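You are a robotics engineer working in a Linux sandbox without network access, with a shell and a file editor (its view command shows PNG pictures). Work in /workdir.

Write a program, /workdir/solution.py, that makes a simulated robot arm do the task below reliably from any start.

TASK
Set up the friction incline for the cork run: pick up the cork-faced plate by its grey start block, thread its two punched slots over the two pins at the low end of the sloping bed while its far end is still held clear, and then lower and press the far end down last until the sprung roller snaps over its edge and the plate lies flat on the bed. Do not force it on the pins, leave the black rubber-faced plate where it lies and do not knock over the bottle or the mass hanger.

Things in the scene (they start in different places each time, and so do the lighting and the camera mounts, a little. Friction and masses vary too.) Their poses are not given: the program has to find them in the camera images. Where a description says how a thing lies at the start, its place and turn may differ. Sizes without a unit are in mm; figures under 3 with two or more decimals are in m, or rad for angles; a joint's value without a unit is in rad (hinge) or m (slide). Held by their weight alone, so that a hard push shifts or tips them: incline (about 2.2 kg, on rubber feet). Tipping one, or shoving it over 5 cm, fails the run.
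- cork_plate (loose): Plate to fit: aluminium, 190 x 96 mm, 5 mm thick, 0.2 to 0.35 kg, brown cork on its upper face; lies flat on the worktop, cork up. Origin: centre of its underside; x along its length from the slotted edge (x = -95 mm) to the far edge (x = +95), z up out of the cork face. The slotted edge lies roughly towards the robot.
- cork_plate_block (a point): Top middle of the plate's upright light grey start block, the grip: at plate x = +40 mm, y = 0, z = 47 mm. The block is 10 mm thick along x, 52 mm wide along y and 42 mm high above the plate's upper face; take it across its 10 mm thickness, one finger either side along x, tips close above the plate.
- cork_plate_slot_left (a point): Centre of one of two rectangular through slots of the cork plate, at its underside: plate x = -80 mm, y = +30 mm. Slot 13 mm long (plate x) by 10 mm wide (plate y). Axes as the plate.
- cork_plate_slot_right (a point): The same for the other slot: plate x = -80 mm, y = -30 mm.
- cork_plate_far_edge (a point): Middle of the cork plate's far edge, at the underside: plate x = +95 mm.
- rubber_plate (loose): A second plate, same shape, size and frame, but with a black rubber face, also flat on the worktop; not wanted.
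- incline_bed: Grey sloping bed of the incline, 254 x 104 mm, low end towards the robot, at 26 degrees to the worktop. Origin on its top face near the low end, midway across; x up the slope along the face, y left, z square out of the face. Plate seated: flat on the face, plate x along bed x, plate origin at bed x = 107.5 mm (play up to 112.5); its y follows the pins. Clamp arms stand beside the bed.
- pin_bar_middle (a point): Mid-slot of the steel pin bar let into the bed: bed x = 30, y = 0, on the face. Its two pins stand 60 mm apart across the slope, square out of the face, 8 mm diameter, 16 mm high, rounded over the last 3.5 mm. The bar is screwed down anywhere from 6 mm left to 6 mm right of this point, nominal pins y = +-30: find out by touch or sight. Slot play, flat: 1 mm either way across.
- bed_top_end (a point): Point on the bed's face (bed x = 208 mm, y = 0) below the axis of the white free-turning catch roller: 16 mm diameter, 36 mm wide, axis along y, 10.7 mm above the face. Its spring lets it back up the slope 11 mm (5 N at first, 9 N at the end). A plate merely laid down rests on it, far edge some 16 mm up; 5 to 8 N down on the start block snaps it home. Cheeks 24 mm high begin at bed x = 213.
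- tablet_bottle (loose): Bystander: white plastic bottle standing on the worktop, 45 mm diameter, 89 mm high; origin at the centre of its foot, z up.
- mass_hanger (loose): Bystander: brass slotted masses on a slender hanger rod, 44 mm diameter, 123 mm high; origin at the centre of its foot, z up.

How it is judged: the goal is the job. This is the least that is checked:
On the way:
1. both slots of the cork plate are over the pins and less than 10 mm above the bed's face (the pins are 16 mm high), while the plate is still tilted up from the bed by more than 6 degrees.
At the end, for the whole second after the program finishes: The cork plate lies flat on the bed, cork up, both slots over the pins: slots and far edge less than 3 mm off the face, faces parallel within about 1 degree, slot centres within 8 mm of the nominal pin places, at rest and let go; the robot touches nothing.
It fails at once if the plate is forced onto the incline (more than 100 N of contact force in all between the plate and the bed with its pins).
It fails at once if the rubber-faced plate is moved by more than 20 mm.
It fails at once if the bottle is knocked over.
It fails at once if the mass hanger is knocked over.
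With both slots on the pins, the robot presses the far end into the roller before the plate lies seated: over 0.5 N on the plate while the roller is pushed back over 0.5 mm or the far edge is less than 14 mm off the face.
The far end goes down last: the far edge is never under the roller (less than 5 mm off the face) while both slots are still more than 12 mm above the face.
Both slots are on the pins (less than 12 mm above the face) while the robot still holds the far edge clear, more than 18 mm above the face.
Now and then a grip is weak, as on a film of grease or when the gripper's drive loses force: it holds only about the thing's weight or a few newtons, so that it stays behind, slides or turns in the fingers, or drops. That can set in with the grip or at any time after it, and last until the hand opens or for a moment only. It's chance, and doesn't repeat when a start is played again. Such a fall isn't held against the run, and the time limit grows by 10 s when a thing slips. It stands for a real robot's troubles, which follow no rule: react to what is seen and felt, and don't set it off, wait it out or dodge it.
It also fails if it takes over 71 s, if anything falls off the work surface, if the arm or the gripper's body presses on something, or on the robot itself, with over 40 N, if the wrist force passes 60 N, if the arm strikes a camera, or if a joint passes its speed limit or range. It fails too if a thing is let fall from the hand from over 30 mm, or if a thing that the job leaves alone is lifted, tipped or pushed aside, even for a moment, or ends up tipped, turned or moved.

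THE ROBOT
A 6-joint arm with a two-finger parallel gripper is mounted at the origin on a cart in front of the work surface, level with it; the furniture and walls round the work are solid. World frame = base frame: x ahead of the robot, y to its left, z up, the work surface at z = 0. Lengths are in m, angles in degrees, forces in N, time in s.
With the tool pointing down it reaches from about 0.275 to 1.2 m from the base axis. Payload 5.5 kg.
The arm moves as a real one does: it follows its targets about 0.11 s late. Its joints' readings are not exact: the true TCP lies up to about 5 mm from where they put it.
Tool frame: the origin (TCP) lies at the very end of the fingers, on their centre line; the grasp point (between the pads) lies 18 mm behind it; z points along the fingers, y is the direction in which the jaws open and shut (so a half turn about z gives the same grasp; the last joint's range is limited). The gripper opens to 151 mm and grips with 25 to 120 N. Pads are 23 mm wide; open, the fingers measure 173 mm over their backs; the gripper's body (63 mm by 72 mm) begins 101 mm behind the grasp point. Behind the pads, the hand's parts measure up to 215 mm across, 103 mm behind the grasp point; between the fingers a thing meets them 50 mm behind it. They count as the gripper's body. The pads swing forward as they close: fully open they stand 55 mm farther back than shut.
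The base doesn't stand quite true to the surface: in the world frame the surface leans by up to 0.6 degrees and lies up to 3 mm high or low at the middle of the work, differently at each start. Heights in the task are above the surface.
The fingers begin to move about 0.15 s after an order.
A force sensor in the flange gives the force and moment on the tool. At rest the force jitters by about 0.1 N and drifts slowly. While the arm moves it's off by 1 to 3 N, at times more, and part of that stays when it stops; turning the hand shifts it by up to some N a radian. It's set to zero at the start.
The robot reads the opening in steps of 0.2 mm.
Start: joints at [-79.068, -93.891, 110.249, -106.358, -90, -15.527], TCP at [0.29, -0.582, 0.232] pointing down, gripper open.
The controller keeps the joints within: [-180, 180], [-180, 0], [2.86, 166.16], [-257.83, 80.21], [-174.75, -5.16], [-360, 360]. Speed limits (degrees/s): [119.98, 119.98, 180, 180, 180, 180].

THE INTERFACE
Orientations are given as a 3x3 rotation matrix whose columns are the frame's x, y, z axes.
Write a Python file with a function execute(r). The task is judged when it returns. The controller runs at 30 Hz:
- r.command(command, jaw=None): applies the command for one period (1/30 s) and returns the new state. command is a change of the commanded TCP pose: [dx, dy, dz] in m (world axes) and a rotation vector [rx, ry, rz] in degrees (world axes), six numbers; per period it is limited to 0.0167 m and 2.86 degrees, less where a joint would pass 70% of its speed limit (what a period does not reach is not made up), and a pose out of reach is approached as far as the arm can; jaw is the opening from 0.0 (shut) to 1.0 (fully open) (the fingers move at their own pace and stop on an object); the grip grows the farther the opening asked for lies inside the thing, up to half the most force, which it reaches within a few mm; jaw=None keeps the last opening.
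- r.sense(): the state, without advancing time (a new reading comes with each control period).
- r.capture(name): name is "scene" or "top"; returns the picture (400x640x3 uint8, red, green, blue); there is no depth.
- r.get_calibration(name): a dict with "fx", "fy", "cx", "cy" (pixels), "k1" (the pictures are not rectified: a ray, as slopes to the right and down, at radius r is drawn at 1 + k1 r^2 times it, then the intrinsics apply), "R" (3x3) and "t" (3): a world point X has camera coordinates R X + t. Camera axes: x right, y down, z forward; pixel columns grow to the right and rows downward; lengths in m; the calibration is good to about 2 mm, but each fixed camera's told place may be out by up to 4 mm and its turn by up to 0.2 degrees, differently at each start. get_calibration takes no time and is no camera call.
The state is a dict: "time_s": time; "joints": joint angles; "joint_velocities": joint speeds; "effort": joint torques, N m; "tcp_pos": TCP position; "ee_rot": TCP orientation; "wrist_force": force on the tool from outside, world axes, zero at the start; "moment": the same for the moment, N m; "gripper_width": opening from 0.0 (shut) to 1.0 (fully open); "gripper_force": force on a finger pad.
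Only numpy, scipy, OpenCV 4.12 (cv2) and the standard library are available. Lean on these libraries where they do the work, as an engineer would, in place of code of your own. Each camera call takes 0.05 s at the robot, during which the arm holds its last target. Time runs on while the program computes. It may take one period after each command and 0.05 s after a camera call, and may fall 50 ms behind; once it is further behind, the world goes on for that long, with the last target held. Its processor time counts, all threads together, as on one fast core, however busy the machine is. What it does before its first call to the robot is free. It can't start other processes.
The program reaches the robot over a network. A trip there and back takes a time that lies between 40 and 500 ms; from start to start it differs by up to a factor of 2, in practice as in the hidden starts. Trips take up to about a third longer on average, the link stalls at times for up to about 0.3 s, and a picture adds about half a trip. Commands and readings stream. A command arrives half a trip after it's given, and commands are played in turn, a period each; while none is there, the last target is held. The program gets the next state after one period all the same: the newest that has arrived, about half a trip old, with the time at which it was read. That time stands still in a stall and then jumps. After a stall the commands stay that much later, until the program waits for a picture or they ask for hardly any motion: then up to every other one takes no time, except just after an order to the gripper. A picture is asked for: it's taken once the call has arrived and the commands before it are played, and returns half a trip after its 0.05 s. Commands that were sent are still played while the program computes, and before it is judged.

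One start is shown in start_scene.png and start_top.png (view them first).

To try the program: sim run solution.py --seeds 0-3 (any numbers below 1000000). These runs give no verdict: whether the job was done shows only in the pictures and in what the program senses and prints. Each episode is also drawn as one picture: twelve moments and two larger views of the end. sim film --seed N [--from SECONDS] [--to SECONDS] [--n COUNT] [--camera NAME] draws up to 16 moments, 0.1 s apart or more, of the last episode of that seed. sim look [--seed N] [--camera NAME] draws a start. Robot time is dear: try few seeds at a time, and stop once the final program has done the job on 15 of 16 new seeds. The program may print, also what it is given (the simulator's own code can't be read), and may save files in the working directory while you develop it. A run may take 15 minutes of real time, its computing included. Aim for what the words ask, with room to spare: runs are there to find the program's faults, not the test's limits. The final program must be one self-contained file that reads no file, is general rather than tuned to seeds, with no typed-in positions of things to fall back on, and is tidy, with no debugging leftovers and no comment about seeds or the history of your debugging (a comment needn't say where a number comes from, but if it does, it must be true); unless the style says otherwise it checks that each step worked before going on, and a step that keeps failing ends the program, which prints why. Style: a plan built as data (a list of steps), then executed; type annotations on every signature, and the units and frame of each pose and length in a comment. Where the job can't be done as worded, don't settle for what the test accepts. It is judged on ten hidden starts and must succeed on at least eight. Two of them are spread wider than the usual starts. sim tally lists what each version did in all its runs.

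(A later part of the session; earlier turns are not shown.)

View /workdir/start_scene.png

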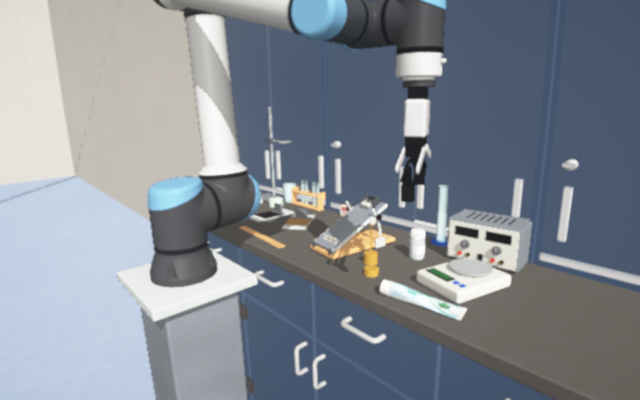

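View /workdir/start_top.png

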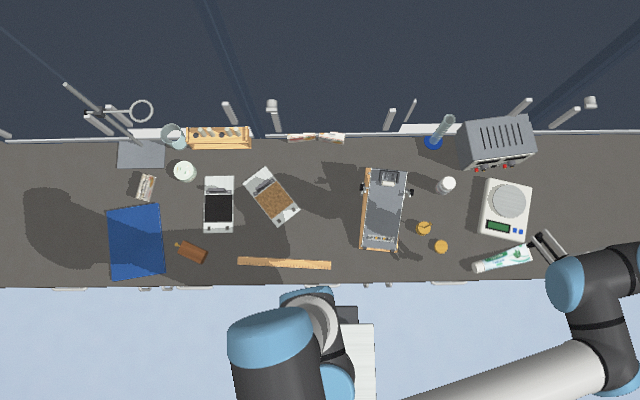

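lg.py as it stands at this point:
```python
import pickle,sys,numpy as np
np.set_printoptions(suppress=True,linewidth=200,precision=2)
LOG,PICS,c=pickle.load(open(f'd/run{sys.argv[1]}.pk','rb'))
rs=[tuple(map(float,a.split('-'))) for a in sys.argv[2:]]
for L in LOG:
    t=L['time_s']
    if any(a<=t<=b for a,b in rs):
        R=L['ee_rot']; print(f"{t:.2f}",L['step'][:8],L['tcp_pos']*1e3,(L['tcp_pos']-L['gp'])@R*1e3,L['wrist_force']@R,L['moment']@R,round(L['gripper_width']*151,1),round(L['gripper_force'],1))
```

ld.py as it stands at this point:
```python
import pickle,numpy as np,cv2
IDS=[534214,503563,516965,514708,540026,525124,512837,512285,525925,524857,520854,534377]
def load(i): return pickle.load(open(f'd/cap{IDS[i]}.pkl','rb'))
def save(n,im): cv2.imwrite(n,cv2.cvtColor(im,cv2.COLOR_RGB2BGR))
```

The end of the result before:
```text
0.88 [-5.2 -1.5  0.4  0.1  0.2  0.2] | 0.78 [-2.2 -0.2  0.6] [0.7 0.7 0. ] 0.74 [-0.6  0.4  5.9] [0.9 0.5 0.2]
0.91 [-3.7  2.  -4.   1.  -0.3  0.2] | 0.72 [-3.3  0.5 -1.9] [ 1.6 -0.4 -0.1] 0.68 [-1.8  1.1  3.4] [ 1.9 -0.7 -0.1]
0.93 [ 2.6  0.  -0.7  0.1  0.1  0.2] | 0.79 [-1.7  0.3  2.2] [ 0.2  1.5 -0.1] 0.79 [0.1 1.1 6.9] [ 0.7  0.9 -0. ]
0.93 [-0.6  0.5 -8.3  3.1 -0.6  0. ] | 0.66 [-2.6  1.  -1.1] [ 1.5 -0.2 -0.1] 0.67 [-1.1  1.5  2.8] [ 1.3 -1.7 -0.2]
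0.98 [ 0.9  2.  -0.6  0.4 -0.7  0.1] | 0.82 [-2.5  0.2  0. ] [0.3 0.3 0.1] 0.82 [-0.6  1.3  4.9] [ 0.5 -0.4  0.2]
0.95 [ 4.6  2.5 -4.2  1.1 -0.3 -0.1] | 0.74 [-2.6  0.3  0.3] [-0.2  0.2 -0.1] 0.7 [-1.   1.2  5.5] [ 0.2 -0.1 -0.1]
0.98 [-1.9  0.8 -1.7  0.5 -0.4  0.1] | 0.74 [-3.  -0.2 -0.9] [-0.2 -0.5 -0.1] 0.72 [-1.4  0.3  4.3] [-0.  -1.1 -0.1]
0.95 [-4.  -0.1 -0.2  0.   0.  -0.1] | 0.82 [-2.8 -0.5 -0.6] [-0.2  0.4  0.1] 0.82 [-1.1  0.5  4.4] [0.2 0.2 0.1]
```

```bash
cd /workdir; python3 lg.py 512285 5.2-5.9 | cut -c1-200;  python3 lg.py 512285 5.9-8.5 | awk 'NR%3==0'
```

```text
5.23 grip the [635.3  214.09  12.43] [0.   0.01 0.  ] [ 1.81 -0.53 -0.17] [0.03 0.02 0.01] 13.7 0.0
5.26 grip the [635.31 214.09  12.43] [-0.  0.  0.] [ 1.82 -0.6  -0.24] [0.09 0.04 0.01] 12.8 0.2
5.29 grip the [635.37 214.1   12.46] [-0.01 -0.06 -0.03] [ 1.97 -1.81 -0.04] [0.63 0.01 0.02] 12.2 0.7
5.33 grip the [635.39 214.09  12.48] [-0.01 -0.08 -0.05] [ 1.83 -1.77 -0.64] [ 0.69 -0.01  0.03] 11.5 0.9
5.36 grip the [635.42 214.09  12.49] [-0.02 -0.11 -0.06] [ 1.85 -2.19 -0.81] [ 0.74 -0.02  0.03] 10.8 0.9
5.39 grip the [635.44 214.09  12.51] [-0.02 -0.13 -0.08] [ 1.91 -2.42 -1.09] [ 0.79 -0.02  0.03] 10.4 0.9
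5.42 grip the [635.45 214.1   12.54] [-0.03 -0.14 -0.11] [ 2.31  2.78 -7.89] [-0.88  0.22  0.06] 10.0 8.2
5.46 grip the [635.52 214.1   12.63] [-0.04 -0.21 -0.2 ] [ 2.55  2.66 -9.07] [-0.8   0.23  0.02] 9.5 16.3
5.49 grip the [635.57 214.1   12.68] [-0.05 -0.26 -0.25] [  2.46   1.61 -10.13] [-0.58  0.29  0.03] 9.1 26.5
5.53 grip the [635.63 214.11  12.74] [-0.06 -0.31 -0.31] [  2.46   2.07 -10.11] [-0.83  0.33  0.02] 8.9 35.9
5.56 grip the [635.67 214.11  12.79] [-0.08 -0.36 -0.36] [  2.64   2.74 -11.31] [-1.06  0.38  0.01] 8.4 45.3
5.59 grip the [635.72 214.12  12.86] [-0.09 -0.4  -0.42] [  2.72   3.07 -12.18] [-1.23  0.42 -0.  ] 8.2 54.4
5.62 carry th [635.77 214.12  12.92] [-0.1  -0.45 -0.48] [ 2.55  2.03 -8.6 ] [-0.85  0.28 -0.  ] 8.0 59.1
5.67 carry th [635.77 214.12  12.92] [-0.1  -0.45 -0.44] [ 2.39  1.49 -7.66] [-0.63  0.26  0.01] 8.0 59.2
5.69 carry th [635.77 214.12  12.93] [-0.1  -0.45 -0.25] [ 2.42  1.39 -7.79] [-0.62  0.26  0.01] 8.0 59.2
5.72 carry th [635.77 214.13  12.93] [-0.1  -0.45  0.42] [ 2.33  1.56 -7.74] [-0.61  0.25  0.  ] 8.0 59.1
5.76 carry th [635.77 214.12  12.93] [-0.1  -0.45  2.19] [ 2.25  1.25 -7.22] [-0.57  0.23  0.  ] 8.0 59.1
5.79 carry th [635.76 214.12  12.94] [-0.1  -0.43  5.83] [ 1.99  0.61 -5.61] [-0.23  0.11  0.  ] 8.0 59.2
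5.83 carry th [635.74 214.13  13.01] [-0.1  -0.41 11.85] [ 1.46 -1.33  0.09] [ 0.5  -0.07  0.01] 7.7 59.5
5.86 carry th [635.45 214.1   13.16] [-0.03 -0.14 20.16] [ 1.56 -0.34  3.37] [0.16 0.02 0.01] 7.7 59.6
5.89 carry th [635.05 214.06  13.82] [ 0.06  0.23 29.68] [ 1.55 -0.42  4.85] [0.1  0.02 0.  ] 7.7 59.6
6.00 carry th [634.14 213.97  26.19] [ 0.27  1.   51.58] [ 2.11 -0.45  6.91] [ 0.1   0.02 -0.  ] 7.7 59.6
6.09 carry th [634.48 214.    51.3 ] [ 0.18  0.66 61.47] [ 2.49 -0.41  4.36] [ 0.04  0.06 -0.01] 9.1 28.4
6.19 carry th [635.17 214.08  85.36] [ 0.02  0.06 62.4 ] [ 1.74 -0.58  3.11] [ 0.16 -0.02  0.01] 7.5 64.6
6.29 carry th [635.43 214.11 120.45] [-0.35 -0.18 62.01] [1.7  1.   1.72] [0.15 0.   0.02] 7.5 64.6
6.39 carry th [635.48 214.04 155.45] [-7.21 -1.08 55.02] [ 1.42 -1.24  2.69] [ 0.14 -0.02  0.01] 7.5 64.6
6.49 carry th [635.22 212.36 188.97] [-31.33  -4.17  30.5 ] [-1.76 -0.88 -0.02] [ 0.19 -0.44  0.02] 7.5 64.6
6.59 carry th [632.36 200.3  212.13] [-53.17  -7.4    7.97] [-2.05 -1.97 -1.23] [ 0.24 -0.74  0.02] 7.5 64.7
6.69 carry th [624.65 173.51 219.26] [-60.24  -8.3    0.96] [ 0.48 -0.83  2.09] [ 0.1  -0.24  0.  ] 7.5 64.7
6.80 carry th [614.22 138.09 219.96] [-58.38  -7.76   0.37] [ 2.59 -0.13  1.74] [-0.03 -0.02  0.01] 7.5 64.7
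6.90 carry th [604.63 104.43 219.92] [-58.37  -7.78   0.53] [ 1.46 -0.31  2.69] [-0.09  0.01 -0.01] 7.5 64.7
6.99 carry th [595.92  73.56 219.88] [-61.25  -8.26   0.72] [ 2.17 -0.03  1.71] [-0.15  0.02  0.01] 7.5 64.7
7.09 carry th [586.44  39.88 219.86] [-61.25  -8.4    0.89] [1.61 0.83 2.74] [-0.22  0.   -0.  ] 7.5 64.7
7.19 carry th [576.97   6.22 219.84] [-61.26  -8.55   1.06] [ 1.76 -0.2   2.01] [-0.29  0.01  0.01] 7.5 64.7
7.29 carry th [567.51 -27.44 219.82] [-61.27  -8.7    1.23] [ 1.64 -1.18  1.2 ] [-0.35  0.02  0.  ] 7.5 64.7
7.39 carry th [558.04 -61.09 219.8 ] [-61.03  -8.81   1.36] [1.24 0.23 3.8 ] [-0.44  0.02  0.02] 7.5 64.7
7.49 carry th [548.6  -94.72 219.78] [-54.91  -8.24   0.22] [ 1.4 -0.3  2.7] [-0.5   0.05  0.  ] 7.5 64.7
7.60 carry th [ 538.96 -129.38  219.47] [-29.24  -5.43  -4.64] [ 2.09 -0.85  1.1 ] [-0.56  0.45  0.  ] 7.5 64.7
7.69 carry th [ 533.49 -149.63  217.51] [-9.15 -3.78 -9.52] [ 3.64 -0.67  1.68] [-0.61  0.8   0.  ] 7.5 64.7
7.79 carry th [ 531.2  -157.33  212.25] [ -1.25  -3.49 -11.  ] [ 2.73 -0.16  1.48] [-0.97  0.3  -0.01] 7.5 64.7
7.89 carry th [ 530.58 -158.39  205.56] [ -0.12  -3.86 -10.87] [1.41 0.83 0.92] [-1.34  0.08  0.01] 7.5 64.7
7.99 carry th [ 530.45 -158.4   198.8 ] [ -0.1   -4.5  -10.42] [ 2.28  0.88 -0.58] [-1.63  0.04 -0.  ] 7.5 64.7
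8.09 carry th [ 530.4  -158.34  192.06] [-0.14 -4.35 -8.41] [1.61 1.96 0.31] [-1.96  0.04 -0.  ] 7.5 64.7
8.19 carry th [ 530.23 -158.16  185.59] [-0.3  -1.97 -3.78] [1.4  3.54 0.68] [-2.43  0.05  0.  ] 7.5 64.7
8.30 carry th [ 529.9  -157.97  181.12] [-0.43  0.69 -0.28] [1.92 3.62 0.82] [-2.67  0.04  0.  ] 7.5 64.7
8.39 carry th [ 530.03 -158.23  180.59] [-0.2   0.86  0.25] [1.52 2.44 0.23] [-2.48  0.06 -0.01] 7.5 64.7
```

```bash
cd /workdir; cat > inj.py <<'E'

_CASES=CASES
_S=dict(t0=None,on=False,done=False,fake=False)
def _inject(j,jaw):
    step,delay,kind,dur=_CASES[int(j.arm.robot.get_calibration('top')['t'][1]*1e6)]
    t=j.arm.state['time_s']
    if _S['done']: return jaw
    if _S['t0'] is None and _CUR[0].startswith(step): _S['t0']=t+delay
    if _S['t0'] is None or t<_S['t0']: return jaw
    if jaw is not None and jaw>.2: _S['done']=True;_S['fake']=False; return jaw
    if not _S['on']: print('   INJECT',kind,round(t,1)); _S['on']=True
    if t>_S['t0']+dur: _S['done']=True;_S['fake']=False; return 0.
    _S['fake']=kind=='grease'
    return {'drop':13/151,'weak':10.2/151,'grease':10.2/151}[kind]
_oc=_R.command
def _cmd(s,c,jaw=None):
    st=_oc(s,c,jaw)
    if _S['fake']: st=dict(st,gripper_force=60.)
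    return st
_R.command=_cmd
E
cat > mk.sh <<'E'
python3 - "$1" <<'P'
import sys
from ld import IDS
c={IDS[k]:v for k,v in eval(sys.argv[1]).items()}
open('devi.py','w').write(open('solution.py').read()+open('hook.py').read()+open('inj.py').read().replace('=CASES','='+repr(c)))
P
E
bash mk.sh "{0:('carry',1.3,'drop',.4),1:('carry',2.2,'drop',.4),2:('touch',.1,'drop',.4),3:('thread',.1,'drop',.4),4:('lower',0,'drop',.4),5:('touch',.5,'grease',99)}"; sim run devi.py --seeds 0-5 | grep -v -e 'let go' -e printed | cut -c1-260
```

```text
seed 0: ran (33.98 s, 0.27 s of it while the program computed)
  peaks (forces smoothed over 0.04 s; joint_speed as a share of its limit): {'wrist_N': 27.71, 'joint_speed': 0.48}
    id 534214
      0.0 locate the pins   [1.00 [-1.15  0.97  0.  ] [-0.    0.   -1.38]]
      0.0 locate the cork   [1.00 [ 0.6   0.07 -0.  ] [ 0.    0.   -0.46]]
      4.8 straddle the sta pk 20 F[-0.06  0.08 -0.3 ] 
      5.6 grip the start b pk 13 F[ 1.67 -1.46 12.34] edge[-103.8   365.36    8.1 ] tilt -17.0 felt[0. 0. 0.] g54 
       INJECT drop 6.9
      7.6 carry the plate  pk 8 F[ 4.51 -0.48 -2.46] 
    7.6 s: could not carry the plate to the bed: the plate slipped out of the fingers
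      7.6 set the plate do  
      8.1 open the hand    pk 9 F[ 6.16 -0.82 -2.7 ] 
      9.7 clear the view   pk 9 F[ 6.37 -1.71 -3.6 ] 
      9.7 locate the pins   [1.00 [-0. -0.  0.] [-0.  0. -0.]]
      9.7 locate the cork   [0.89 [ 0.19  0.24 -0.  ] [ 0.   0.  -1.9]] [0.46 [-3.65  1.12 -4.08] [-0.58 -0.7  -0.85]]
     14.1 straddle the sta pk 25 F[ 0.63 -0.08  0.01] 
     14.9 grip the start b pk 13 F[ 1.94  0.25 12.8 ] edge[-79.15 169.84  -5.81] tilt -25.8 felt[0. 0. 0.] g54 
     17.2 carry the plate  pk 9 F[ 0.78 -0.98 -0.06] edge[26.14  0.28 44.84] tilt 9.9 felt[0. 0. 0.] g60 
     17.2 inspect the grip  edge[27.68  0.51 40.12] tilt 9.9 felt[-1.54 -0.23  4.72] g60 [0.98 [ 0.7   0.23 -4.91] [ 1.25 -0.55 -0.12]] [0.98 [-0.21 -0.09  6.72] [ 1.15 -0.49 -0.11]] [0.97 [-1.18 -0.35 18.19] [ 1.01 -0.36 -0.13]]
     20.2 touch the bed    pk 4 F[0.7  0.31 3.43] edge[26.78  0.08 -1.  ] tilt 10.0 felt[-1.54 -0.23  2.56] g60 
     22.5 line the slots u pk 6 F[0.13 0.09 0.17] edge[-0.5   0.98 20.75] tilt 10.0 felt[-1.25 -0.97  2.61] g60 [0.92 [-0.3  -0.01 -0.  ] [-0.   -0.   -0.54]]
     25.4 thread the slots pk 1 F[0.05 0.04 0.48] edge[0.09 0.21 0.68] tilt 10.0 felt[-1.25 -0.97  2.61] g60 
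     26.4 lower the far en pk 1 F[ 0.25 -0.45  0.11] edge[-2.26  0.14  0.6 ] tilt 6.5 felt[-1.25 -0.97  2.61] g60 
     30.0 press the far en pk 12 F[-3.04  1.54 11.11] edge[-2.34  0.06  0.69] tilt -0.1 felt[-1.25 -0.97  2.61] g62 
     32.3 stand clear      pk 5 F[ 0.33  0.12 -0.86] 
     32.3 confirm the plat  [0.70 [ 0.05 -0.53 -0.55] [ 0.92  1.32 -0.05]] [0.74 [ 1.54  0.19 -1.7 ] [0.48 5.21 0.07]]
    32.3 s: the cork plate is seated.
seed 1: ran (36.2 s, 0.58 s of it while the program computed)
  peaks (forces smoothed over 0.04 s; joint_speed as a share of its limit): {'wrist_N': 21.83, 'joint_speed': 0.45}
    id 503563
      0.0 locate the pins   [1.00 [-0.48  1.39 -0.  ] [ 0.    0.   -1.68]]
      0.0 locate the cork   [1.00 [ 0.61  0.04 -0.  ] [-0.    0.   -1.53]]
      5.6 straddle the sta pk 25 F[ 0.02  0.04 -0.27] 
      6.5 grip the start b pk 9 F[1.92 0.34 8.9 ] edge[104.01 373.9  -98.73] tilt -24.7 felt[0. 0. 0.] g58 
       INJECT drop 8.7
      9.2 carry the plate  pk 9 F[-1.24  0.32  0.01] edge[26.5   0.25 45.37] tilt 9.8 felt[0. 0. 0.] g0 
      9.2 inspect the grip  edge[20.52  8.28  0.8 ] tilt 8.3 felt[0. 0. 0.] g0 [0.40 [ 8.46 13.7   0.16] [-2.22 -3.75  0.68]] [0.40 [-3.19 10.72 -9.3 ] [-2.44 -1.29  0.55]] [0.74 [-13.53   8.97 -17.47] [1.95 1.56 0.55]]
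    9.2 s: could not inspect the grip: the plate has shifted in the fingers
      9.7 set the plate do pk 1 F[-0.83  0.17  0.15] 
    9.7 s: could not set the plate down: the plate slipped out of the fingers
      9.7 set the plate do  
     10.2 open the hand    pk 1 F[-1.11  0.18 -0.11] 
     11.8 clear the view   pk 5 F[ 1.61  0.2  -1.21] 
     11.8 locate the pins   [0.83 [ 0.03 -0.16 -0.  ] [0.   0.   0.03]]
     11.8 locate the cork   [0.28 [ 7.26  1.33 -0.  ] [ 0.   -0.    9.15]] [0.80 [ 4.68  3.15 -3.57] [ 0.6  -0.41 12.28]] [0.36 [11.53  1.32 -4.12] [-7.69  0.33  9.4 ]] [0.39 [9.95 3.73 2.76] [13.21 -4.55  9.54]] [0.39 [10.16  1.68  0.68] [-13.96  -2.81  10.92
     15.2 straddle the sta pk 5 F[-0.41 -0.03 -0.44] 
     16.1 grip the start b pk 11 F[9.43 2.42 4.97] edge[19.08  6.79 -0.59] tilt 7.1 felt[0. 0. 0.] g57 
     19.4 carry the plate  pk 11 F[-1.58  0.11 -3.12] edge[26.66  0.28 44.82] tilt 10.0 felt[0. 0. 0.] g60 
     19.4 inspect the grip  edge[25.95  0.31 43.56] tilt 10.0 felt[ 0.71 -0.04  1.26] g60 [0.95 [-0.92  0.03 -1.12] [ 0.13 -0.35  0.11]] [0.97 [-2.25 -0.4  10.46] [-0.   -0.26  0.08]] [0.57 [-6.44 -1.74 16.61] [ 0.58  0.1  -0.38]]
     22.3 touch the bed    pk 4 F[0.69 0.49 3.54] edge[26.84  0.09 -1.  ] tilt 10.0 felt[ 0.71 -0.04 -0.67] g60 
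     24.7 line the slots u pk 7 F[0.19 0.02 0.1 ] edge[ 1.03  0.96 20.98] tilt 10.0 felt[-0.46 -0.73 -0.88] g60 [0.88 [ 1.19  0.74 -0.  ] [-0.   -0.    0.03]]
     27.6 thread the slots pk 2 F[ 0.23 -0.18  1.6 ] edge[0.25 0.21 0.71] tilt 10.0 felt[-0.46 -0.73 -0.88] g60 
     28.8 lower the far en pk 5 F[3.85 0.08 2.47] edge[-1.53 -0.07  0.76] tilt 6.5 felt[-0.46 -0.73 -0.88] g60 
     32.2 press the far en pk 10 F[-1.13  0.88  9.78] edge[-1.25 -0.11  0.72] tilt -0.5 felt[-0.46 -0.73 -0.88] g62 
     34.4 stand clear      pk 6 F[3.59 0.04 1.42] 
     34.4 confirm the plat  [0.67 [ 0.15  0.07 -0.29] [ 0.16 -0.18 -0.49]] [0.63 [ 2.24  0.93 -1.7 ] [ 0.49  4.33 -0.69]]
    34.4 s: the cork plate is seated.
seed 2: ran (23.27 s, 0.16 s of it while the program computed)
  peaks (forces smoothed over 0.04 s; joint_speed as a share of its limit): {'wrist_N': 20.61, 'joint_speed': 0.51}
    id 516965
      0.0 locate the pins   [1.00 [-0.79  0.15 -0.  ] [-0.  -0.   1.5]]
      0.0 locate the cork   [1.00 [ 0.39  0.23 -0.  ] [-0.    0.   -1.16]]
      5.0 straddle the sta pk 23 F[-0.3   0.21 -0.29] 
      5.8 grip the start b pk 8 F[ 0.96 -1.15  7.93] edge[-126.34  398.4    16.61] tilt -24.7 felt[0. 0. 0.] g57 
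      8.8 carry the plate  pk 8 F[-2.35 -0.53 -1.21] edge[26.    0.27 45.16] tilt 9.8 felt[0. 0. 0.] g60 
      8.8 inspect the grip  edge[27.78  1.06 45.56] tilt 9.8 felt[-1.79 -0.79 -0.4 ] g60 [0.87 [1.83 0.79 0.09] [ 2.38 -0.53  0.45]] [0.91 [0.32 0.54 9.98] [ 1.85 -0.35  0.1 ]] [0.83 [-0.79  0.26 18.99] [ 1.62 -1.13  0.07]]
       INJECT drop 9.2
     10.4 touch the bed    pk 5 F[1.04 0.88 4.36] edge[27.24 -0.09 -1.  ] tilt 10.0 felt[-1.79 -0.79 13.04] g62 
     12.7 line the slots u pk 10 F[ 0.24 -0.33  0.07] edge[ 1.1   0.69 21.03] tilt 10.0 felt[-3.1  -1.33 12.8 ] g62 [0.77 [ 1.33  1.8  -0.  ] [-0.  -0.   0.9]]
     15.7 thread the slots pk 4 F[1.06 0.11 4.02] edge[ 0.56 -0.11  0.76] tilt 10.0 felt[-3.1  -1.33 12.8 ] g62 
     17.0 lower the far en pk 4 F[ 1.2  -0.42  3.54] edge[-1.91 -0.12  0.77] tilt 6.5 felt[-3.1  -1.33 12.8 ] g62 
     19.6 press the far en pk 9 F[0.37 1.16 6.93] edge[-1.71 -0.17  0.77] tilt 1.3 felt[-3.1  -1.33 12.8 ] g63 
     21.6 stand clear      pk 6 F[1.37 0.05 1.11] 
     21.6 confirm the plat  [0.71 [-0.4   1.28 -1.14] [2.07 0.07 0.67]] [0.71 [ 1.18  1.59 -2.34] [2.31 4.62 0.69]]
    21.6 s: the cork plate is seated.
seed 3: stopped at 81.00 s: out of time (81.0 s, 1.1 s of it while the program computed)
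  peaks (forces smoothed over 0.04 s; joint_speed as a share of its limit): {'wrist_N': 28.65, 'joint_speed': 0.44}
    id 514708
      0.0 locate the pins   [0.86 [-0.96 -0.08 -0.  ] [ 0.   -0.   -1.03]]
      0.0 locate the cork   [1.00 [ 0.66  0.01 -0.  ] [-0.    0.   -0.01]]
      5.2 straddle the sta pk 20 F[-0.04  0.09  0.03] 
      6.0 grip the start b pk 14 F[ 1.81  0.84 13.39] edge[-37.65 247.43 -29.83] tilt -25.2 felt[0. 0. 0.] g54 
      8.5 carry the plate  pk 10 F[-1.83 -0.42 -1.96] edge[25.95  0.55 45.78] tilt 9.6 felt[0. 0. 0.] g60 
      8.5 inspect the grip  edge[26.71  0.18 41.55] tilt 9.6 felt[-0.76  0.37  4.23] g60 [0.93 [ 0.05 -0.38 -4.3 ] [ 0.89 -1.15 -0.1 ]] [0.93 [-0.91 -0.79  7.35] [ 0.69 -1.01 -0.09]] [0.93 [-1.93 -1.23 18.82] [ 0.54 -0.81 -0.06]]
     11.8 touch the bed    pk 4 F[0.35 0.07 3.77] edge[26.87  0.03 -1.  ] tilt 10.0 felt[-0.76  0.37 -1.88] g60 
     14.2 line the slots u pk 7 F[-0.05  0.06  0.29] edge[-0.    0.91 20.86] tilt 10.0 felt[-0.95 -0.3  -1.91] g60 [0.79 [ 0.19  0.3  -0.  ] [-0.   -0.   -0.27]]
       INJECT drop 14.4
     16.8 thread the slots pk 18 F[  8.05  -4.61 -12.34] edge[ 0.62 -0.51  7.47] tilt 10.0 felt[-0.95 -0.3  -1.91] g72 
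    16.8 s: could not thread the slots: the hand ran into something
     18.3 set the plate do pk 19 F[-1.18 -1.25  6.19] edge[17.41 -0.09  3.73] tilt 8.7 felt[-0.95 -0.3  -1.91] g71 
     18.7 open the hand    pk 20 F[  7.02  -1.75 -12.51] 
     20.4 clear the view   pk 18 F[  6.46  -1.67 -13.33] 
     20.4 locate the pins   [0.69 [ 0.82 -0.14 -0.  ] [ 0.  0. -0.]]
     20.4 locate the cork   [0.42 [0.2  1.09 0.  ] [0.   0.   2.41]] [0.72 [ -4.    -2.44 -12.97] [0.54 2.72 0.31]] [0.41 [ 0.38 -1.02  0.24] [-5.26 -0.87  0.8 ]] [0.45 [ 0.7  -0.54  6.58] [ 7.83 -5.05 -0.73]] [0.42 [ 1.6  -1.53  2.73] [-14.31  -4.31   1.55]] 
     23.7 straddle the sta pk 5 F[-0.01  0.15 -0.41] 
     24.5 grip the start b pk 23 F[-3.1   4.62 21.82] edge[12.09 -0.41 -5.54] tilt 3.8 felt[0. 0. 0.] g48 
     27.7 carry the plate  pk 20 F[-1.08 -0.35 -2.45] edge[26.64  0.12 44.83] tilt 10.0 felt[0. 0. 0.] g62 
     27.7 inspect the grip  edge[28.23 -0.47 32.2 ] tilt 10.0 felt[-1.59  0.58 12.63] g62 [0.88 [ -0.62  -0.59 -12.71] [0.88 1.2  0.11]] [0.90 [-1.79 -1.04 -1.42] [0.65 1.32 0.11]] [0.90 [-2.84 -1.5  10.08] [0.49 1.43 0.1 ]]
     30.1 touch the bed    pk 4 F[ 0.39 -0.25  4.13] edge[26.78  0.09 -1.  ] tilt 10.0 felt[-1.59  0.58 15.68] g62 
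     32.5 line the slots u pk 6 F[-0.44 -0.11  0.16] edge[-1.35 -0.6  20.6 ] tilt 10.0 felt[-0.29  1.4  15.91] g62 [0.92 [-1.32 -0.39  0.  ] [0.   0.   0.31]]
     35.3 thread the slots pk 1 F[-0.46 -0.08  0.12] edge[0.18 0.22 0.82] tilt 10.0 felt[-0.29  1.4  15.91] g62 
     36.3 lower the far en pk 1 F[-0.03 -0.12  0.27] edge[-2.18  0.14  0.61] tilt 6.5 felt[-0.29  1.4  15.91] g62 
     40.5 press the far en pk 5 F[1.26 0.02 5.08] edge[-1.94 -0.07  0.78] tilt -1.6 felt[-0.29  1.4  15.91] g62 
     42.5 stand clear      pk 6 F[ 0.88 -0.45  1.21] 
     42.5 confirm the plat  [0.33 [-5.16 -2.09 -0.52] [ 2.4  -0.18  1.24]] [0.25 [-4.63 -0.99 -1.51] [2.05 2.09 1.69]]
    42.5 s: could not confirm the plate is seated: the slots are not on the pins
     42.5 set the plate do  
     42.9 open the hand    pk 2 F[1.07 0.19 1.09] 
     43.9 clear the view   pk 8 F[0.92 0.04 1.38] 
     43.9 locate the pins   [0.69 [ 0.74 -0.11 -0.  ] [0.   0.   0.02]]
     43.9 locate the cork   [0.79 [-1.71 -0.6  -0.  ] [-0.  -0.   0.4]] [0.45 [6.75 0.59 6.55] [-6.59 12.58 -2.75]] [0.80 [-1.14 -1.38 -6.19] [ 0.49 -0.78  0.23]] [0.61 [ -0.47   1.85 -16.34] [1.4  2.01 0.38]] [0.80 [ -0.19 -10.67 -20.6 ] [-14.2   -0.89   0.36
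     48.9 straddle the sta pk 19 F[0.4  0.12 0.15] 
     49.6 grip the start b pk 15 F[ 3.88  3.83 14.26] edge[-226.23    1.75   59.06] tilt -26.0 felt[0. 0. 0.] g55 
     52.0 carry the plate  pk 10 F[-1.28 -0.29 -1.48] edge[26.09  0.44 45.1 ] tilt 9.8 felt[0. 0. 0.] g60 
     52.0 inspect the grip  edge[27.27  0.63 42.26] tilt 9.8 felt[-1.18 -0.19  2.84] g60 [0.88 [ 0.68  0.19 -3.  ] [ 0.86 -0.83 -0.14]] [0.88 [-0.52 -0.24  8.23] [ 0.7  -0.72 -0.13]] [0.91 [-1.75 -0.65 19.37] [ 0.63 -0.61 -0.14]]
     54.3 touch the bed    pk 3 F[0.55 0.54 3.29] edge[26.76  0.09 -1.  ] tilt 10.0 felt[-1.18 -0.19  7.09] g60 
     56.7 line the slots u pk 5 F[-0.16 -0.03  0.39] edge[-2.26  0.04 20.44] tilt 10.0 felt[1.02 0.01 7.48] g60 [0.92 [-2.23 -0.6  -0.  ] [-0.   -0.   -0.29]]
     59.5 thread the slots pk 1 F[ 0.07 -0.15 -0.01] edge[0.18 0.22 0.83] tilt 10.0 felt[1.02 0.01 7.48] g60 
     60.5 lower the far en pk 1 F[ 0.   -0.    0.26] edge[-2.18  0.15  0.61] tilt 6.5 felt[1.02 0.01 7.48] g60 
     65.8 press the far en pk 3 F[0.92 0.36 2.78] edge[-2.08  0.04  0.7 ] tilt -3.0 felt[1.02 0.01 7.48] g60 
    65.8 s: could not press the far end home: the plate did not meet the bed
     65.8 set the plate do  edge[-2.08  0.04  0.7 ] tilt -3.0 felt[1.02 0.01 7.48] g60 
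     66.3 open the hand    pk 3 F[0.41 0.3  1.7 ] 
     67.9 clear the view   pk 6 F[ 0.83 -0.02  1.11] 
     67.9 confirm the plat  [0.28 [-5.96 -1.91 -0.29] [ 1.79 -0.6   1.18]] [0.28 [-5.28 -0.97 -1.36] [2.01 1.86 1.76]]
    67.9 s: could not confirm the plate is seated: the slots are not on the pins
     67.9 set the plate do  
     68.3 open the hand    pk 2 F[1.01 0.41 1.31] 
     69.2 clear the view   pk 8 F[ 1.14 -0.26  1.22] 
     69.2 locate the pins   [0.69 [ 0.64 -0.09 -0.  ] [0.   0.   0.05]]
     69.2 locate the cork   [0.80 [-2.19 -0.81 -0.  ] [-0.   -0.    3.09]] [0.43 [8.67 0.64 7.35] [-4.31 11.91 -0.65]]
     74.0 straddle the sta pk 18 F[-0.13 -0.33 -0.17] 
     74.8 grip the start b pk 15 F[ 3.89  4.29 14.26] edge[-229.15   -2.16   60.48] tilt -26.0 felt[0. 0. 0.] g55 
     77.1 carry the plate  pk 10 F[-1.26 -0.15 -1.72] edge[26.05  0.47 45.16] tilt 9.8 felt[0. 0. 0.] g60 
     77.1 inspect the grip  edge[27.18  0.57 41.84] tilt 9.8 felt[-1.13 -0.1   3.32] g60 [0.88 [ 0.55  0.09 -3.47] [ 0.79 -0.77 -0.16]] [0.88 [-0.75 -0.35  7.6 ] [ 0.61 -0.68 -0.17]] [0.91 [-1.91 -0.75 18.86] [ 0.55 -0.54 -0.16]]
     79.5 touch the bed    pk 3 F[0.33 0.22 3.2 ] edge[26.77  0.09 -1.  ] tilt 10.0 felt[-1.13 -0.1   7.19] g60 
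     80.9 line the slots u pk 6 F[0.68 0.32 0.46] edge[20.15  0.22 21.6 ] tilt 10.0 felt[-1.13 -0.1   7.19] g60 
seed 4: ran (42.89 s, 0.53 s of it while the program computed)
  peaks (forces smoothed over 0.04 s; joint_speed as a share of its limit): {'wrist_N': 30.1, 'joint_speed': 0.46}
    id 540026
      0.0 locate the pins   [1.00 [-1.15  1.46 -0.  ] [ 0.   -0.   -1.62]]
      0.0 locate the cork   [1.00 [ 0.69 -0.39 -0.  ] [ 0.    0.   -1.25]]
      4.9 straddle the sta pk 26 F[ 0.28  0.22 -0.03] 
      5.7 grip the start b pk 12 F[ 1.47 -0.11 11.64] edge[-75.53 253.46  -7.05] tilt -23.3 felt[0. 0. 0.] g49 
      8.3 carry the plate  pk 14 F[-4.26  2.01 -4.74] edge[26.02  0.41 45.2 ] tilt 9.7 felt[0. 0. 0.] g60 
      8.3 inspect the grip  edge[21.31 -1.25 44.66] tilt 9.7 felt[4.7  1.65 0.54] g60 [0.88 [-4.72 -1.66  0.27] [ 0.05 -0.02  0.25]] [0.93 [-6.27 -2.14 11.33] [-0.17 -0.    0.17]] [0.40 [ 8.84 -5.95  2.57] [-3.04 -4.03  0.05]]
     11.0 touch the bed    pk 4 F[0.84 0.74 3.4 ] edge[26.84  0.05 -1.  ] tilt 10.0 felt[4.7  1.65 1.21] g60 
     13.3 line the slots u pk 8 F[-0.4   0.3   0.53] edge[-0.61  0.23 20.72] tilt 10.0 felt[5.2  1.65 1.3 ] g60 [0.83 [-0.5   0.05  0.  ] [0.   0.   0.03]]
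     16.2 thread the slots pk 1 F[-0.37  0.    0.61] edge[0.14 0.22 0.79] tilt 10.0 felt[5.2  1.65 1.3 ] g60 
       INJECT drop 16.2
     16.9 lower the far en pk 20 F[ 3.74  3.69 19.16] edge[-0.01 -0.5   1.17] tilt 7.7 felt[5.2  1.65 1.3 ] g63 
    16.9 s: could not lower the far end: the plate binds on the pins
     16.9 set the plate do pk 20 F[ 5.11  4.22 18.93] edge[-0.08 -0.54  1.23] tilt 7.5 felt[5.2  1.65 1.3 ] g63 
     17.4 open the hand    pk 20 F[0.74 0.03 2.68] 
     19.0 clear the view   pk 7 F[ 2.82 -0.26  4.55] 
     19.0 locate the pins   [0.93 [ 0.01 -0.03 -0.  ] [-0.   -0.    0.01]]
     19.0 locate the cork   [0.39 [4.07 4.58 0.  ] [-0.   -0.    7.54]] [0.84 [ 2.75  0.54 -1.27] [0.22 1.55 3.54]] [0.46 [4.32 4.14 9.32] [-2.81 -3.18  6.21]] [0.34 [4.26 2.24 8.48] [ 5.04 -0.99  5.63]] [0.34 [ 7.   -0.5  -3.12] [-12.32  -1.34   7.33]] [0.46 
     22.3 straddle the sta pk 6 F[ 0.    0.26 -0.51] 
     23.1 grip the start b pk 31 F[28.05  4.58  9.47] edge[ 2.08 -1.39  3.74] tilt 5.4 felt[0. 0. 0.] g53 
     26.5 carry the plate  pk 30 F[-1.8   0.05 -3.13] edge[26.53  0.21 44.82] tilt 10.0 felt[0. 0. 0.] g60 
     26.5 inspect the grip  edge[23.18  1.4  42.93] tilt 10.0 felt[ 3.35 -1.19  1.9 ] g60 [0.90 [-3.63  1.19 -1.29] [ 0.62 -0.38  0.22]] [0.93 [-5.16  0.73  9.82] [ 0.35 -0.33  0.13]] [0.93 [-6.87  0.27 20.68] [-0.11 -0.18  0.01]]
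     29.1 touch the bed    pk 4 F[0.82 0.67 3.99] edge[26.86  0.06 -1.  ] tilt 10.0 felt[ 3.35 -1.19  4.57] g61 
     31.4 line the slots u pk 7 F[-0.46 -0.01  0.33] edge[-1.19  0.28 20.61] tilt 10.0 felt[ 4.42 -1.24  4.76] g60 [0.78 [-1.09 -0.2  -0.  ] [-0.   -0.   -0.18]]
     34.2 thread the slots pk 1 F[0.42 0.16 0.62] edge[0.15 0.22 0.75] tilt 10.0 felt[ 4.42 -1.24  4.76] g60 
     35.4 lower the far en pk 5 F[4.15 0.23 2.51] edge[-1.35 -0.08  0.83] tilt 6.5 felt[ 4.42 -1.24  4.76] g60 
     39.0 press the far en pk 14 F[-2.8   1.66 13.69] edge[-0.51 -0.02  0.72] tilt -0.3 felt[ 4.42 -1.24  4.76] g63 
     41.1 stand clear      pk 10 F[3.15 0.3  4.2 ] 
     41.1 confirm the plat  [0.76 [ 0.21 -0.22 -0.43] [0.94 0.68 0.03]] [0.72 [ 2.05  0.69 -1.88] [1.29 5.51 0.09]]
    41.1 s: the cork plate is seated.
seed 5: ran (39.64 s, 0.57 s of it while the program computed)
  peaks (forces smoothed over 0.04 s; joint_speed as a share of its limit): {'wrist_N': 28.57, 'joint_speed': 0.44}
    id 525124
      0.0 locate the pins   [0.97 [ 0.35 -0.26 -0.  ] [ 0.   -0.   -1.16]]
      0.0 locate the cork   [1.00 [ 0.29  0.24 -0.  ] [-0.    0.    0.24]]
      4.9 straddle the sta pk 22 F[-0.12  0.22 -0.06] 
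      5.7 grip the start b pk 8 F[ 2.04 -0.29  7.79] edge[-20.13 273.44 -37.51] tilt -25.1 felt[0. 0. 0.] g57 
      8.1 carry the plate  pk 8 F[-6.31  0.32 -1.49] edge[26.06  0.37 44.95] tilt 9.8 felt[0. 0. 0.] g60 
      8.1 inspect the grip  edge[23.52  2.28 40.38] tilt 9.8 felt[ 2.54 -1.9   4.57] g60 [0.91 [-3.28  1.9  -4.07] [ 0.94 -0.43  0.2 ]] [0.91 [-4.3   1.61  7.45] [ 0.74 -0.34  0.17]] [0.68 [-5.79  1.01 16.7 ] [-0.64 -1.37  0.26]]
       INJECT grease 8.6
      9.9 touch the bed    pk 8 F[ 0.97 -0.27  3.36] edge[27.39 -0.26 -1.  ] tilt 10.0 felt[ 2.54 -1.9  15.71] g60 
     12.2 line the slots u pk 8 F[0.12 0.14 0.1 ] edge[ 0.17  0.01 20.99] tilt 10.0 felt[ 2.54 -1.9  15.71] g60 [0.32 [-5.64  4.96  0.  ] [-0.    0.   -0.38]]
    12.2 s: could not line the slots up: the plate is not where the hand should hold it
     13.8 set the plate do pk 28 F[-5.43  2.88 24.69] edge[22.12 -0.4  19.68] tilt 8.0 felt[ 2.54 -1.9  15.71] g60 
     14.2 open the hand    pk 30 F[ 0.59 -0.02  0.44] 
     15.9 clear the view   pk 9 F[ 4.56  0.16 -0.74] 
     15.9 locate the pins   [0.86 [ 1.88 -0.06 -0.  ] [ 0.   -0.    0.08]]
     15.9 locate the cork   [0.24 [ 2.56  1.35 -0.  ] [ 0.    0.   12.67]] [0.82 [ 1.54 -1.08 -6.02] [ 0.83 -1.39 -0.09]] [0.20 [ 4.71  6.61 -2.5 ] [5.13 1.6  7.49]] [0.42 [7.55 3.7  3.34] [10.34 -9.46 12.74]] [0.22 [  5.88   3.64 -10.68] [4.18 2.95 5.6 ]] [0.
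     19.2 straddle the sta pk 8 F[0.27 0.43 0.06] 
     20.0 grip the start b pk 17 F[15.7   2.54  5.27] edge[19.55  0.9  -4.3 ] tilt 8.1 felt[0. 0. 0.] g57 
     23.2 carry the plate  pk 17 F[-1.11  0.3  -2.78] edge[26.68  0.15 44.77] tilt 10.0 felt[0. 0. 0.] g60 
     23.2 inspect the grip  edge[23.58  0.28 41.17] tilt 10.0 felt[ 3.1  -0.13  3.61] g60 [0.88 [-3.67  0.13 -3.01] [ 0.05 -0.17  0.06]] [0.88 [-4.74 -0.19  8.33] [-0.16 -0.09  0.01]] [0.66 [-6.14 -0.88 17.39] [-1.99 -1.41  0.1 ]]
     26.5 touch the bed    pk 4 F[0.96 0.04 3.58] edge[26.77  0.1  -1.  ] tilt 10.0 felt[ 3.1  -0.13 -3.55] g60 
     28.9 line the slots u pk 6 F[ 0.25 -0.2   0.16] edge[-0.19  0.91 20.81] tilt 10.0 felt[ 3.03 -0.79 -3.56] g60 [0.74 [ 0.06  0.82 -0.  ] [-0.   -0.    0.11]]
     31.7 thread the slots pk 1 F[0.13 0.02 0.74] edge[0.13 0.22 0.74] tilt 10.0 felt[ 3.03 -0.79 -3.56] g60 
     32.7 lower the far en pk 1 F[ 0.68 -0.07  0.9 ] edge[-2.24  0.14  0.6 ] tilt 6.5 felt[ 3.03 -0.79 -3.56] g60 
     35.9 press the far en pk 10 F[-2.46 -0.4   6.5 ] edge[-3.9   0.12  0.59] tilt -0.0 felt[ 3.03 -0.79 -3.56] g62 
     37.9 stand clear      pk 7 F[5.6  0.13 1.23] 
     37.9 confirm the plat  [0.72 [-0.46  0.34 -1.05] [ 1.29  0.31 -0.18]] [0.68 [ 1.03  1.02 -2.28] [ 1.    4.54 -0.22]]
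    37.9 s: the cork plate is seated.
seed 0 drawn, picture: /workdir/pics/film_32_0.png
seed 1 drawn, picture: /workdir/pics/film_32_1.png
seed 2 drawn, picture: /workdir/pics/film_32_2.png
seed 3 drawn, picture: /workdir/pics/film_32_3.png
seed 4 drawn, picture: /workdir/pics/film_32_4.png
seed 5 drawn, picture: /workdir/pics/film_32_5.png
6 run
```

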